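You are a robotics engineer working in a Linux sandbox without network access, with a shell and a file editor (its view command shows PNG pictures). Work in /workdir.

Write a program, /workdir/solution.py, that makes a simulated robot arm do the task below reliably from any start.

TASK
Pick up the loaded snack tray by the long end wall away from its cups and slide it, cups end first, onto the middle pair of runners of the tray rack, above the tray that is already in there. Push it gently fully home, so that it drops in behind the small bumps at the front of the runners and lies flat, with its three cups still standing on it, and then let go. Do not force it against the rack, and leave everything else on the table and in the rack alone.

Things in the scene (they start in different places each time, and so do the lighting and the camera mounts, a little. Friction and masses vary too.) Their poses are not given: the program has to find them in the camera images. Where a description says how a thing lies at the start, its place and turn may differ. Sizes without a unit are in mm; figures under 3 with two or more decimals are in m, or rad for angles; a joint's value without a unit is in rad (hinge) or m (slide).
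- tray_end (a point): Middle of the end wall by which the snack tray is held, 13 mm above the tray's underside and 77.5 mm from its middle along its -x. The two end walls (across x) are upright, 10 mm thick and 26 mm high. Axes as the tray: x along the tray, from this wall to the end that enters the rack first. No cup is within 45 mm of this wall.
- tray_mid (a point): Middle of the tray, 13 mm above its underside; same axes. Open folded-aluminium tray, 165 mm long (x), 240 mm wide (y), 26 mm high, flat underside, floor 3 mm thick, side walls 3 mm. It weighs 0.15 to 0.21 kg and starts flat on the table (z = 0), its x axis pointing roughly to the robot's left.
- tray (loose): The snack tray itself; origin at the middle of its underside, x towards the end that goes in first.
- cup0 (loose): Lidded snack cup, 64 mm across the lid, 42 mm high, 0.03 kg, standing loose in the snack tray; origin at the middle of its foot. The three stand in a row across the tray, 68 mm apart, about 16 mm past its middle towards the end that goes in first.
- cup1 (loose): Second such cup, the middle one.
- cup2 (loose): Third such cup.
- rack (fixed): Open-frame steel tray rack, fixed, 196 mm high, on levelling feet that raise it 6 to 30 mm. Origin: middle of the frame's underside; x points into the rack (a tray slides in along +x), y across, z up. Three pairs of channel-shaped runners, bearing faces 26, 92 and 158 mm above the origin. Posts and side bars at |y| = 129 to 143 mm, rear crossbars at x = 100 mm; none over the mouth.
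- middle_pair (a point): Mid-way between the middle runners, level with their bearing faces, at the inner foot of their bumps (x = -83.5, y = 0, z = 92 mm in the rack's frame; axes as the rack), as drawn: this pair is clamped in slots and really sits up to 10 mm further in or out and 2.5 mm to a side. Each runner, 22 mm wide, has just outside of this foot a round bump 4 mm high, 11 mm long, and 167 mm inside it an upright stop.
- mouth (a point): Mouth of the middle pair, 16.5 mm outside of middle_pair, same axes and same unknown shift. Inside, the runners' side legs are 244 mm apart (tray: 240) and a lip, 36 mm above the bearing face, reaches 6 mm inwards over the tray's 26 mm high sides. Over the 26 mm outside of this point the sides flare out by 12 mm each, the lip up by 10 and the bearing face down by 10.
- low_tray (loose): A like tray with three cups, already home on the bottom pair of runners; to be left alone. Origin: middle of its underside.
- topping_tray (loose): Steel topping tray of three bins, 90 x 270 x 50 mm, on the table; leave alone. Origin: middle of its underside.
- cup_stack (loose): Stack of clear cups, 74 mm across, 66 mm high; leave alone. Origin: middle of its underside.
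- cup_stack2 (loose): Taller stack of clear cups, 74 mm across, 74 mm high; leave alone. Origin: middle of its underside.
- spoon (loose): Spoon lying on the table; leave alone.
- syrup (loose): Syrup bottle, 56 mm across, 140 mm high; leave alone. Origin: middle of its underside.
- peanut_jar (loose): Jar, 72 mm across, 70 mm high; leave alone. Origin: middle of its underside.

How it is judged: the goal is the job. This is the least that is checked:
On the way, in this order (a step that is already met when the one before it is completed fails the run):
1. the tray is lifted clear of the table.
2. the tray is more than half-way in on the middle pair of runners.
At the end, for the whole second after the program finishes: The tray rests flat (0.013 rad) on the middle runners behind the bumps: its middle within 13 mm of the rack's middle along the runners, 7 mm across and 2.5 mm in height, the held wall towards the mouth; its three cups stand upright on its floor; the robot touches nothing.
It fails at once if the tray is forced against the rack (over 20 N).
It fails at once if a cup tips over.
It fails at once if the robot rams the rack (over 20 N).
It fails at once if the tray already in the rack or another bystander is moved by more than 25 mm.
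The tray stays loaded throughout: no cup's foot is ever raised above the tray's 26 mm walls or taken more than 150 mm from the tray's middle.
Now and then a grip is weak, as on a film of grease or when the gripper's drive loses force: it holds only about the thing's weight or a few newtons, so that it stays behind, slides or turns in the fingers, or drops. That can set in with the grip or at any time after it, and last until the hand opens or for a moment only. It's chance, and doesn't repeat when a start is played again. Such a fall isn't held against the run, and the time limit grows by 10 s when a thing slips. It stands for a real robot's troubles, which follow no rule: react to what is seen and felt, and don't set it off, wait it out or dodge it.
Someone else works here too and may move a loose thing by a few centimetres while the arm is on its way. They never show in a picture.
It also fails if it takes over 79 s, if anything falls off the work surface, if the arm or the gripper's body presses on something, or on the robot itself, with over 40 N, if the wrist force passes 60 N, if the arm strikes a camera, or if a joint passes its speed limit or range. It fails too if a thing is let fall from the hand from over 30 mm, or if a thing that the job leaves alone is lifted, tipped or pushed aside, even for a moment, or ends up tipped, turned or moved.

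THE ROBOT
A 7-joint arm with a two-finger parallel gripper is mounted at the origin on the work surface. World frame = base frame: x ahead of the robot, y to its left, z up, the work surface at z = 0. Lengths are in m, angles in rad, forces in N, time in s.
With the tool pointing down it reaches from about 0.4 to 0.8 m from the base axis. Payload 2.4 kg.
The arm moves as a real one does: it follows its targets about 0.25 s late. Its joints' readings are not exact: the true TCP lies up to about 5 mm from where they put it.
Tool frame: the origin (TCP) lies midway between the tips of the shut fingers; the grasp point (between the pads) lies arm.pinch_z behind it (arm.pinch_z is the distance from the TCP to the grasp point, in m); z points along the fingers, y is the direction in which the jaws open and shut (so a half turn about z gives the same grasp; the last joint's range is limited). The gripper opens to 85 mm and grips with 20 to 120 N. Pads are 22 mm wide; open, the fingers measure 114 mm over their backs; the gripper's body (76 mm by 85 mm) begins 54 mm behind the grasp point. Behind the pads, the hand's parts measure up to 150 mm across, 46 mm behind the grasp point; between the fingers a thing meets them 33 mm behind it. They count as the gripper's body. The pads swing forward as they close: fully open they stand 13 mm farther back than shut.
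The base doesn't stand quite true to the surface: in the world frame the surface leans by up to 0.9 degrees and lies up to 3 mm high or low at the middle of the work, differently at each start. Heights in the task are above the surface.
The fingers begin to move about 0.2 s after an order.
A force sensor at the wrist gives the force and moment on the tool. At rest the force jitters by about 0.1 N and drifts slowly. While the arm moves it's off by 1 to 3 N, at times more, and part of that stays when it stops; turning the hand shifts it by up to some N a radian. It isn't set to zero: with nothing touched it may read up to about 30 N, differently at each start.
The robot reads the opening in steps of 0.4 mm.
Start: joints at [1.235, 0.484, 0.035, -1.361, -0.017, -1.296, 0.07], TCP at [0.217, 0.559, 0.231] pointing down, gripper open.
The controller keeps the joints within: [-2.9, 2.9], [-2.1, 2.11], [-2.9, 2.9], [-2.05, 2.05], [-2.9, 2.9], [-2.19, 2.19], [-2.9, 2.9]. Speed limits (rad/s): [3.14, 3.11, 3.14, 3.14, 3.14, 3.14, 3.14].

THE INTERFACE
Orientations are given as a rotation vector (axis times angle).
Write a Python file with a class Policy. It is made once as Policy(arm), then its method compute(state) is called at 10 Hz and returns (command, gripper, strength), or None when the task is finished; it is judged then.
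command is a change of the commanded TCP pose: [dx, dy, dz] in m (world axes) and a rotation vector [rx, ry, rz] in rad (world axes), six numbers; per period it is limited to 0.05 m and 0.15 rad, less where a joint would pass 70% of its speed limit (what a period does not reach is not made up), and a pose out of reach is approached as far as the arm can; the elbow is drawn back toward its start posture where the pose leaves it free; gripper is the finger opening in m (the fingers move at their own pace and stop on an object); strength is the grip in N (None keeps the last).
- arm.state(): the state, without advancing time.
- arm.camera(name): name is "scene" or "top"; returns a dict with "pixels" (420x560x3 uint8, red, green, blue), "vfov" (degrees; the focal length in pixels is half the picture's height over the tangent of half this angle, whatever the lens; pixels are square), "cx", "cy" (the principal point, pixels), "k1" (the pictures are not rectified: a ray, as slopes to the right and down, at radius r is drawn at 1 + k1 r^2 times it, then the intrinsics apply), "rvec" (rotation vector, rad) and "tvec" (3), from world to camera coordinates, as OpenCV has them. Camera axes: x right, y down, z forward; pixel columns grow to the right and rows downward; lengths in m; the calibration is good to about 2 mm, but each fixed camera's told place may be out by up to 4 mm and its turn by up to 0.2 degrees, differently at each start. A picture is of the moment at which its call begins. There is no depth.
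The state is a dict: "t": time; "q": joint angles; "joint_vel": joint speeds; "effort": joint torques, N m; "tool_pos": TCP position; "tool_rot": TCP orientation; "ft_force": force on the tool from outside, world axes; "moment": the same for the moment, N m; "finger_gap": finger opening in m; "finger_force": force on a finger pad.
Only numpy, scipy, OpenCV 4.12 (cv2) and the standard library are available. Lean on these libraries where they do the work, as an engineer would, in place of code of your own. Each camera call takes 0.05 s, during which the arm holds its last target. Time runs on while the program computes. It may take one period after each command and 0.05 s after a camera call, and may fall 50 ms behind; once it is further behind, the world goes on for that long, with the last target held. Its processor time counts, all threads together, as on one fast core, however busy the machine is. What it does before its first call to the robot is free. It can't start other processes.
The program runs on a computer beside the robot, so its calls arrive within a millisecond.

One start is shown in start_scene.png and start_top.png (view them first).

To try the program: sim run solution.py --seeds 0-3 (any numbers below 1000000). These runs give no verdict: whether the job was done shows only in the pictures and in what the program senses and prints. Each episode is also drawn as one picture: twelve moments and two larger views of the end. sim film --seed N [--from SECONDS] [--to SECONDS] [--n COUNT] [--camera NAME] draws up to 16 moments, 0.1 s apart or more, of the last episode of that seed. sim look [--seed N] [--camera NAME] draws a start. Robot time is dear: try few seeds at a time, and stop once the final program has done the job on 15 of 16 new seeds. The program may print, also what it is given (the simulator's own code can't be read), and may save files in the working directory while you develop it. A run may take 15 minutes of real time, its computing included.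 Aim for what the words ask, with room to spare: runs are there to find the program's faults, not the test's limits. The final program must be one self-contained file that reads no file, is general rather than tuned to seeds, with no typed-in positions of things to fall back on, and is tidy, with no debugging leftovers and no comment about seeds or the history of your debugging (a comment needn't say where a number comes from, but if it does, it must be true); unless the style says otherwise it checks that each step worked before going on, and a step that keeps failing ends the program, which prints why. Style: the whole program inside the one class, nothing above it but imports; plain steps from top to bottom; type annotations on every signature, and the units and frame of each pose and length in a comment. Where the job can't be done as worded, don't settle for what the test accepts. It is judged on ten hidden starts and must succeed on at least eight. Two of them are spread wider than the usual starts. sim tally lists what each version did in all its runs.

View /workdir/start_scene.png

View /workdir/start_top.png

```bash
cd /workdir; ls -la; sim --help; sim run --help; sim look --help; sim film --help; python3 -V; nproc; python3 -c "import cv2,scipy,numpy;print(cv2.__version__,scipy.__version__,numpy.__version__)"; pip list 2>/dev/null
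```

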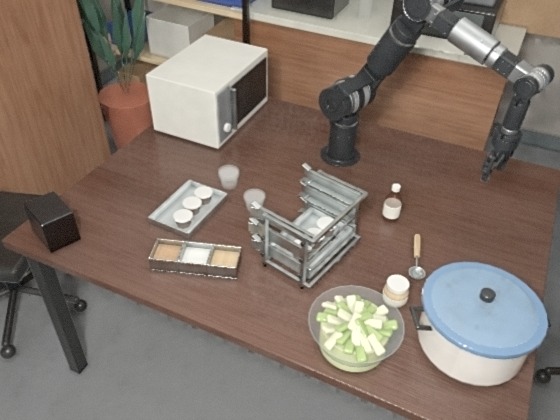

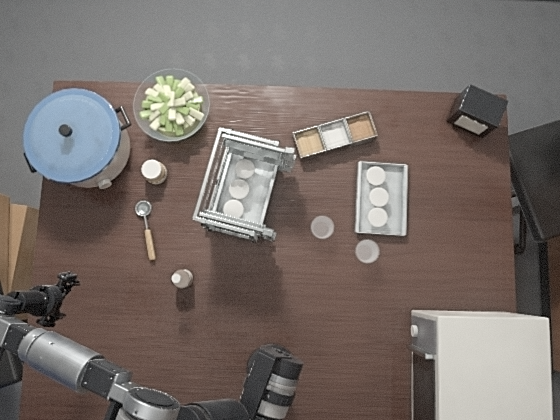

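```text
total 708
drwxr-xr-x  3 agent agent   4096 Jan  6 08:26 .
drwxr-xr-x 23 root  root    4096 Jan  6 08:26 ..
drwxr-xr-x  2 agent agent   4096 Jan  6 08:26 pics
-rw-r--r--  1 agent agent 344707 Jan  1  1970 start_scene.png
-rw-r--r--  1 agent agent 362434 Jan  1  1970 start_top.png
usage: sim [-h] {run,look,film,tally} ...

positional arguments:
  {run,look,film,tally}

options:
  -h, --help            show this help message and exit
usage: sim run [-h] [--seeds SEEDS] [--film] program

positional arguments:
  program

options:
  -h, --help     show this help message and exit
  --seeds SEEDS
  --film
usage: sim look [-h] [--seed SEED] [--camera CAMERA]

options:
  -h, --help       show this help message and exit
  --seed SEED
  --camera CAMERA
usage: sim film [-h] [--seed SEED] [--from START] [--to STOP] [--n N]
                [--camera CAMERA]

options:
  -h, --help       show this help message and exit
  --seed SEED
  --from START
  --to STOP
  --n N
  --camera CAMERA
Python 3.13.15
4
4.12.0 1.16.1 2.3.5
```

```bash
cd /workdir; for s in 0 1 2 3 4 5; do sim look --seed $s --camera top; done; sim look --seed 0; ls -la pics; sim tally
```

```text
picture: /workdir/pics/look_1.png
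picture: /workdir/pics/look_2.png
picture: /workdir/pics/look_3.png
picture: /workdir/pics/look_4.png
picture: /workdir/pics/look_5.png
picture: /workdir/pics/look_6.png
picture: /workdir/pics/look_7.png
total 2496
drwxr-xr-x 2 agent agent   4096 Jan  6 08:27 .
drwxr-xr-x 3 agent agent   4096 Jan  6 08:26 ..
-rw-r--r-- 1 agent agent 365406 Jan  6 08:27 look_1.png
-rw-r--r-- 1 agent agent 361928 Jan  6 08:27 look_2.png
-rw-r--r-- 1 agent agent 358080 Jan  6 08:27 look_3.png
-rw-r--r-- 1 agent agent 361353 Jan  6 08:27 look_4.png
-rw-r--r-- 1 agent agent 365524 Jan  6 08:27 look_5.png
-rw-r--r-- 1 agent agent 367221 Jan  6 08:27 look_6.png
-rw-r--r-- 1 agent agent 348564 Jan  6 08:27 look_7.png
no runs yet
```

```bash
cd /workdir; python3 -c "
import cv2,numpy as np
im=[cv2.imread(f'pics/look_{i}.png') for i in range(1,7)]
print(im[0].shape)
cv2.imwrite('m.png',np.vstack([np.hstack(im[:3]),np.hstack(im[3:])]))
a=cv2.imread('start_top.png')[100:270,170:430];b=cv2.imread('start_scene.png')[140:310,130:390]
cv2.imwrite('z.png',cv2.resize(np.vstack([a,b]),None,fx=5,fy=5,interpolation=cv2.INTER_CUBIC))
"
```

View /workdir/m.png

View /workdir/z.png

```text
(420, 560, 3)
```

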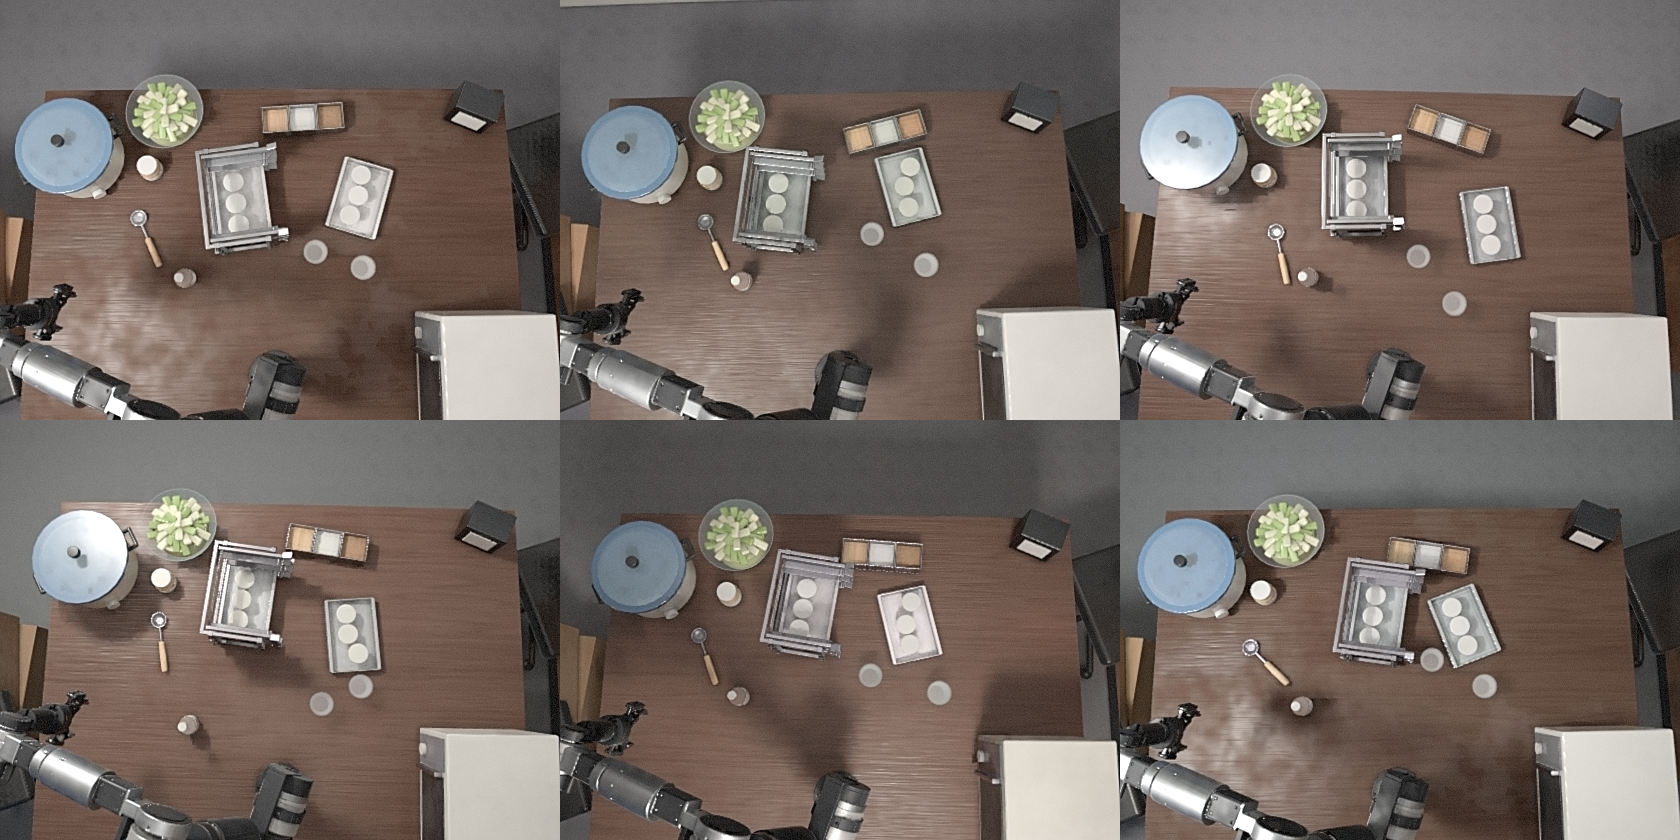

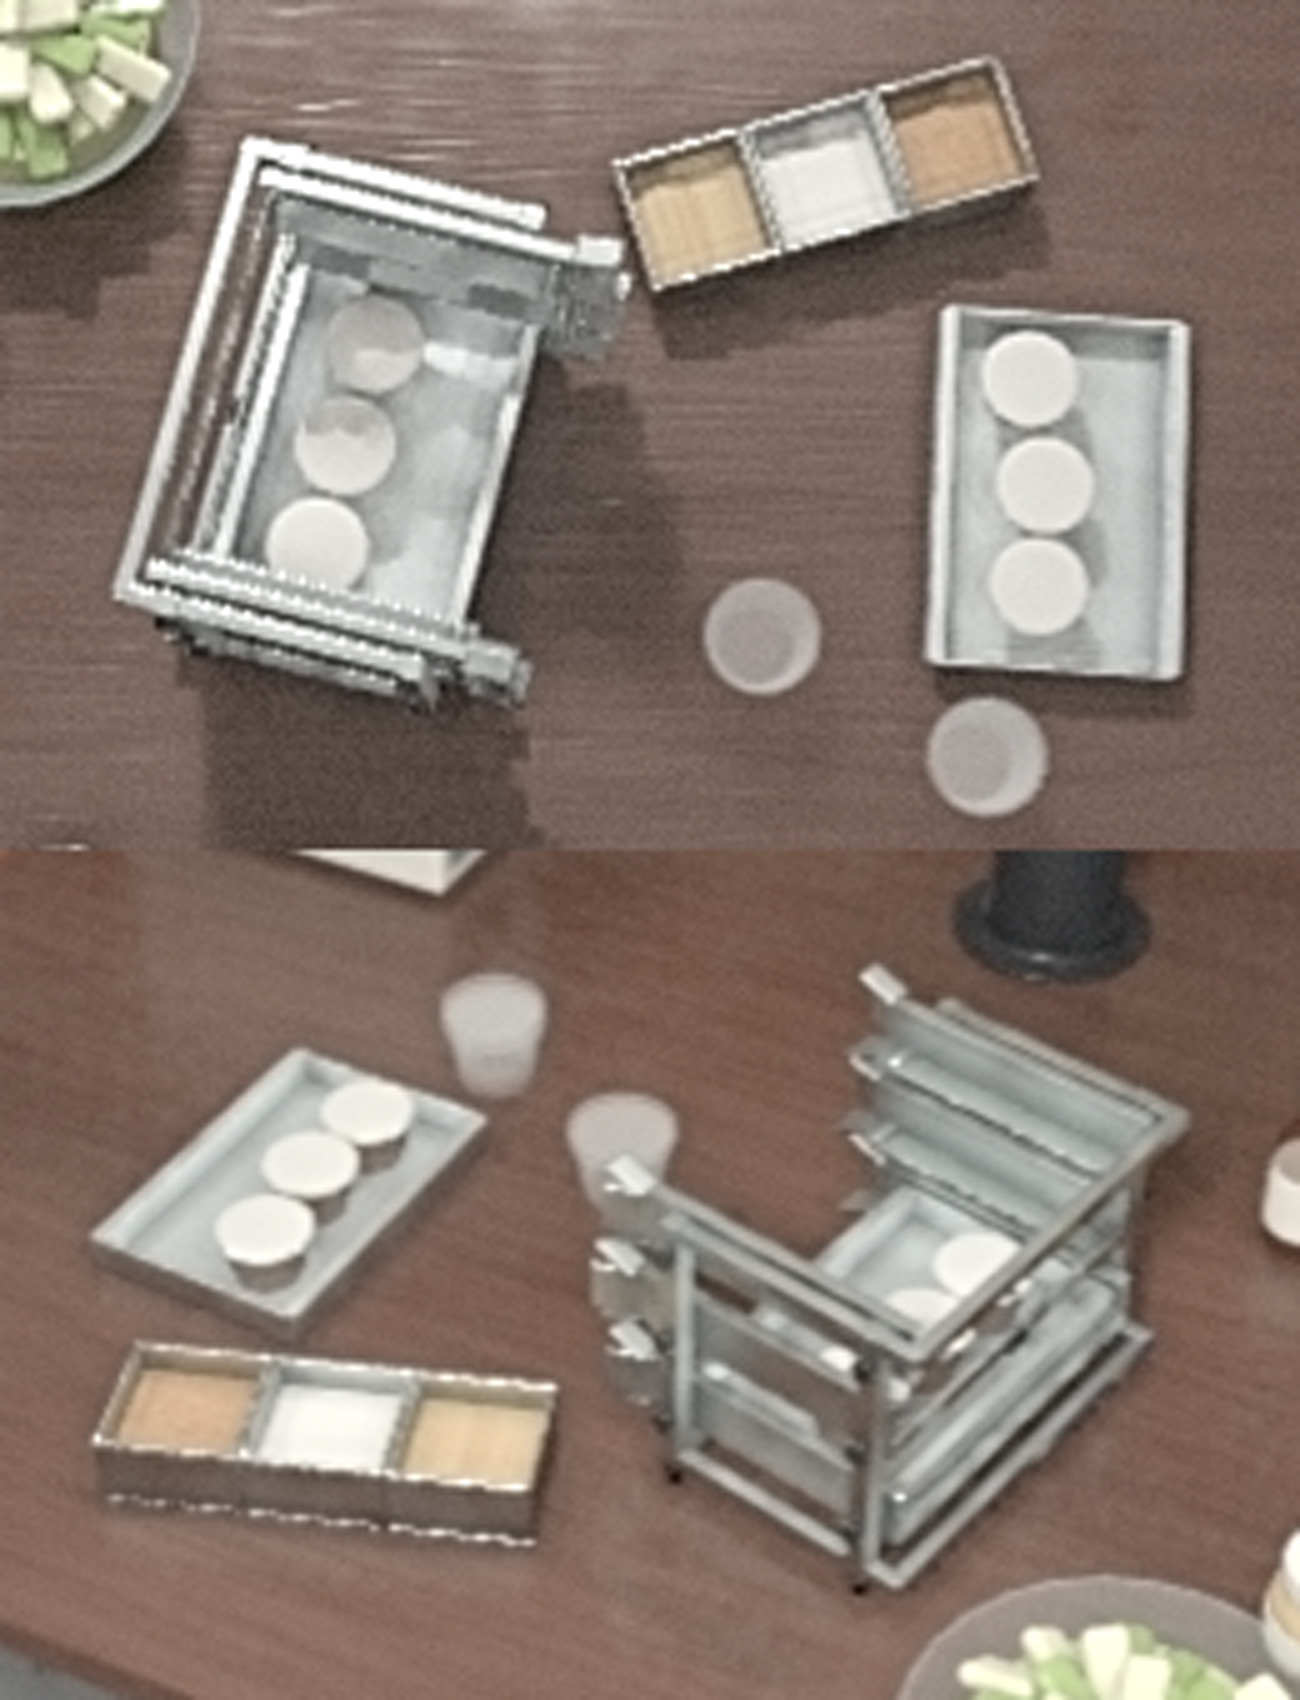

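```bash
cd /workdir; mkdir -p data; cat > cap.py <<'E'
import numpy as np, pickle, os
class Policy:
    def __init__(s, arm): s.arm=arm
    def compute(s, st):
        d={'st':st,'cams':[{n:s.arm.camera(n) for n in('top','scene')} for _ in range(2)]}
        k=len(os.listdir('/workdir/data'))
        pickle.dump(d,open(f'/workdir/data/s{k}.pkl','wb'))
        if k==0:
            print(st, s.arm.pinch_z, [a for a in dir(s.arm) if a[0]!='_'])
        for n,c in d['cams'][0].items(): print(k,n,{a:np.round(b,4) for a,b in c.items() if a!='pixels'})
        return None
E
time sim run cap.py --seeds 0; ls data
```

```text
seed 0: ran (1.5 s)
  peaks (forces smoothed over 0.04 s; joint_speed as a share of its limit): {'wrist_N': 0.02, 'joint_speed': 0.0}
  printed:
    {'t': 0.0, 'q': array([ 1.23469487,  0.48552428,  0.03539004, -1.36185278, -0.0170107 ,
           -1.29651592,  0.07011927]), 'joint_vel': array([-1.09887611e-03, -5.56384987e-04, -8.47596822e-04,  7.10014188e-04,
            3.66627673e-04, -3.68916976e-05,  4.51704491e-05]), 'effort': array([-7.46024062e-02, -3.53407077e+01, -1.58955198e+00,  1.41437849e+01,
           -6.18019968e-01, -4.31099882e-02,  7.17697362e-03]), 'tool_pos': array([0.21663978, 0.55906715, 0.23030552]), 'tool_rot': array([ 2.59093489,  1.77470112, -0.00260902]), 'ft_force': array([  5.61623965,  10.66502275, -17.85565864]), 'moment': array([ 0.2653096 , -0.33397805, -0.11769318]), 'finger_force': 0.0, 'finger_gap': 0.085417} 0.0187 ['MotionError', 'camera', 'pinch_z', 'state']
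    0 top {'vfov': np.float64(49.926), 'cx': np.float64(280.3163), 'cy': np.float64(215.2994), 'k1': np.float64(-0.0411), 'rvec': array([ 2.1308, -2.1446,  0.1592]), 'tvec': array([-0.0166,  0.5078,  1.4071])}
    0 scene {'vfov': np.float64(42.4196), 'cx': np.float64(280.0298), 'cy': np.float64(207.4058), 'k1': np.float64(0.0614), 'rvec': array([ 1.3648,  2.0986, -0.9402]), 'tvec': array([ 0.1942, -0.2203,  2.1896])}
1 run
s0.pkl

real	0m2.458s
user	0m0.026s
sys	0m0.005s
```

```bash
cd /workdir; sim run cap.py --seeds 1-11 | grep -E "top|scene"; ls data; python3 -c "
import cv2,numpy as np,pickle
ims=[]
for k in range(12):
    d=pickle.load(open(f'data/s{k}.pkl','rb'))
    ims.append(d['cams'][0]['scene']['pixels'][120:340,120:440,::-1])
    c=d['cams'][0]
    for n in c:
        R=cv2.Rodrigues(np.array(c[n]['rvec']))[0]; print(n,(-R.T@c[n]['tvec']).round(3),np.std(c[n]['pixels']*1.-d['cams'][1][n]['pixels']).round(2),end=' ')
    print()
cv2.imwrite('m.png',cv2.resize(np.vstack([np.hstack(ims[i:i+3]) for i in range(0,12,3)]),None,fx=2,fy=2,interpolation=cv2.INTER_CUBIC))
"
```

View /workdir/m.png

```text
    1 top {'vfov': np.float64(49.926), 'cx': np.float64(280.3163), 'cy': np.float64(215.2994), 'k1': np.float64(-0.0411), 'rvec': array([ 2.1214, -2.1647,  0.16  ]), 'tvec': array([0.004 , 0.5067, 1.4314])}
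    1 scene {'vfov': np.float64(42.4196), 'cx': np.float64(280.0298), 'cy': np.float64(207.4058), 'k1': np.float64(0.0614), 'rvec': array([ 1.3742,  2.0641, -0.9561]), 'tvec': array([ 0.179 , -0.2257,  2.1674])}
    1 top {'vfov': np.float64(49.926), 'cx': np.float64(280.3163), 'cy': np.float64(215.2994), 'k1': np.float64(-0.0411), 'rvec': array([ 2.1597, -2.1259,  0.1856]), 'tvec': array([-0.0275,  0.5097,  1.4271])}
    1 scene {'vfov': np.float64(42.4196), 'cx': np.float64(280.0298), 'cy': np.float64(207.4058), 'k1': np.float64(0.0614), 'rvec': array([ 1.3902,  2.0914, -0.9604]), 'tvec': array([ 0.2137, -0.2384,  2.1931])}
    2 top {'vfov': np.float64(49.926), 'cx': np.float64(280.3163), 'cy': np.float64(215.2994), 'k1': np.float64(-0.0411), 'rvec': array([ 2.1628, -2.1146,  0.147 ]), 'tvec': array([-0.0037,  0.4867,  1.4312])}
    2 scene {'vfov': np.float64(42.4196), 'cx': np.float64(280.0298), 'cy': np.float64(207.4058), 'k1': np.float64(0.0614), 'rvec': array([ 1.3922,  2.1014, -0.9483]), 'tvec': array([ 0.2147, -0.2419,  2.1838])}
    3 top {'vfov': np.float64(49.926), 'cx': np.float64(280.3163), 'cy': np.float64(215.2994), 'k1': np.float64(-0.0411), 'rvec': array([ 2.1498, -2.1231,  0.1564]), 'tvec': array([-0.007 ,  0.5105,  1.4361])}
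    3 scene {'vfov': np.float64(42.4196), 'cx': np.float64(280.0298), 'cy': np.float64(207.4058), 'k1': np.float64(0.0614), 'rvec': array([ 1.3802,  2.064 , -0.9774]), 'tvec': array([ 0.1736, -0.207 ,  2.204 ])}
    4 top {'vfov': np.float64(49.926), 'cx': np.float64(280.3163), 'cy': np.float64(215.2994), 'k1': np.float64(-0.0411), 'rvec': array([ 2.1277, -2.1593,  0.1641]), 'tvec': array([-0.0097,  0.4978,  1.4203])}
    4 scene {'vfov': np.float64(42.4196), 'cx': np.float64(280.0298), 'cy': np.float64(207.4058), 'k1': np.float64(0.0614), 'rvec': array([ 1.3381,  2.1065, -0.9356]), 'tvec': array([ 0.2199, -0.2166,  2.1789])}
    7 top {'vfov': np.float64(49.926), 'cx': np.float64(280.3163), 'cy': np.float64(215.2994), 'k1': np.float64(-0.0411), 'rvec': array([ 2.1661, -2.1405,  0.1402]), 'tvec': array([-0.0281,  0.5122,  1.4305])}
    7 scene {'vfov': np.float64(42.4196), 'cx': np.float64(280.0298), 'cy': np.float64(207.4058), 'k1': np.float64(0.0614), 'rvec': array([ 1.3733,  2.081 , -0.9522]), 'tvec': array([ 0.1886, -0.223 ,  2.1876])}
    5 top {'vfov': np.float64(49.926), 'cx': np.float64(280.3163), 'cy': np.float64(215.2994), 'k1': np.float64(-0.0411), 'rvec': array([ 2.1492, -2.0921,  0.1579]), 'tvec': array([-0.0091,  0.5033,  1.4067])}
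    5 scene {'vfov': np.float64(42.4196), 'cx': np.float64(280.0298), 'cy': np.float64(207.4058), 'k1': np.float64(0.0614), 'rvec': array([ 1.4004,  2.0826, -0.9571]), 'tvec': array([ 0.2081, -0.2285,  2.1543])}
    6 top {'vfov': np.float64(49.926), 'cx': np.float64(280.3163), 'cy': np.float64(215.2994), 'k1': np.float64(-0.0411), 'rvec': array([ 2.189 , -2.1343,  0.1722]), 'tvec': array([-0.0388,  0.5049,  1.4278])}
    6 scene {'vfov': np.float64(42.4196), 'cx': np.float64(280.0298), 'cy': np.float64(207.4058), 'k1': np.float64(0.0614), 'rvec': array([ 1.3773,  2.0546, -0.9969]), 'tvec': array([ 0.2051, -0.1964,  2.194 ])}
    8 top {'vfov': np.float64(49.926), 'cx': np.float64(280.3163), 'cy': np.float64(215.2994), 'k1': np.float64(-0.0411), 'rvec': array([ 2.1179, -2.173 ,  0.1714]), 'tvec': array([-0.    ,  0.5149,  1.4321])}
    8 scene {'vfov': np.float64(42.4196), 'cx': np.float64(280.0298), 'cy': np.float64(207.4058), 'k1': np.float64(0.0614), 'rvec': array([ 1.3575,  2.0803, -0.9763]), 'tvec': array([ 0.1987, -0.2167,  2.1836])}
    9 top {'vfov': np.float64(49.926), 'cx': np.float64(280.3163), 'cy': np.float64(215.2994), 'k1': np.float64(-0.0411), 'rvec': array([ 2.1913, -2.1373,  0.1236]), 'tvec': array([-0.0356,  0.4851,  1.4564])}
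    9 scene {'vfov': np.float64(42.4196), 'cx': np.float64(280.0298), 'cy': np.float64(207.4058), 'k1': np.float64(0.0614), 'rvec': array([ 1.3643,  2.0988, -0.9476]), 'tvec': array([ 0.2042, -0.2479,  2.1823])}
    10 top {'vfov': np.float64(49.926), 'cx': np.float64(280.3163), 'cy': np.float64(215.2994), 'k1': np.float64(-0.0411), 'rvec': array([ 2.1269, -2.1416,  0.1652]), 'tvec': array([0.006 , 0.5035, 1.432 ])}
    10 scene {'vfov': np.float64(42.4196), 'cx': np.float64(280.0298), 'cy': np.float64(207.4058), 'k1': np.float64(0.0614), 'rvec': array([ 1.3667,  2.1018, -0.9681]), 'tvec': array([ 0.1987, -0.2184,  2.1768])}
s0.pkl
s1.pkl
s10.pkl
s2.pkl
s3.pkl
s4.pkl
s5.pkl
s6.pkl
s7.pkl
s8.pkl
s9.pkl
top [ 0.284 -0.029  1.468] 4.76 scene [1.728 0.522 1.274] 3.31 
top [ 0.274 -0.004  1.491] 4.53 scene [1.744 0.524 1.263] 2.94 
top [ 0.269 -0.012  1.487] 4.53 scene [1.727 0.516 1.274] 2.88 
top [ 0.283 -0.015  1.498] 4.94 scene [1.755 0.55  1.244] 3.61 
top [ 0.278 -0.013  1.479] 4.8 scene [1.733 0.503 1.259] 3.29 
top [ 0.256 -0.033  1.472] 4.45 scene [1.714 0.499 1.246] 2.9 
top [0.307 0.005 1.483] 5.81 scene [1.766 0.532 1.221] 3.16 
top [ 0.322 -0.024  1.485] 4.7 scene [1.742 0.522 1.25 ] 3.32 
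top [0.292 0.    1.494] 4.68 scene [1.749 0.545 1.224] 3.39 
top [ 0.32  -0.023  1.502] 4.71 scene [1.743 0.529 1.244] 3.67 
top [ 0.267 -0.007  1.494] 5.48 scene [1.715 0.555 1.255] 3.81 
Traceback (most recent call last):
  File "<string>", line 5, in <module>
    d=pickle.load(open(f'data/s{k}.pkl','rb'))
                  ~~~~^^^^^^^^^^^^^^^^^^^^^^^
FileNotFoundError: [Errno 2] No such file or directory: 'data/s11.pkl'
```

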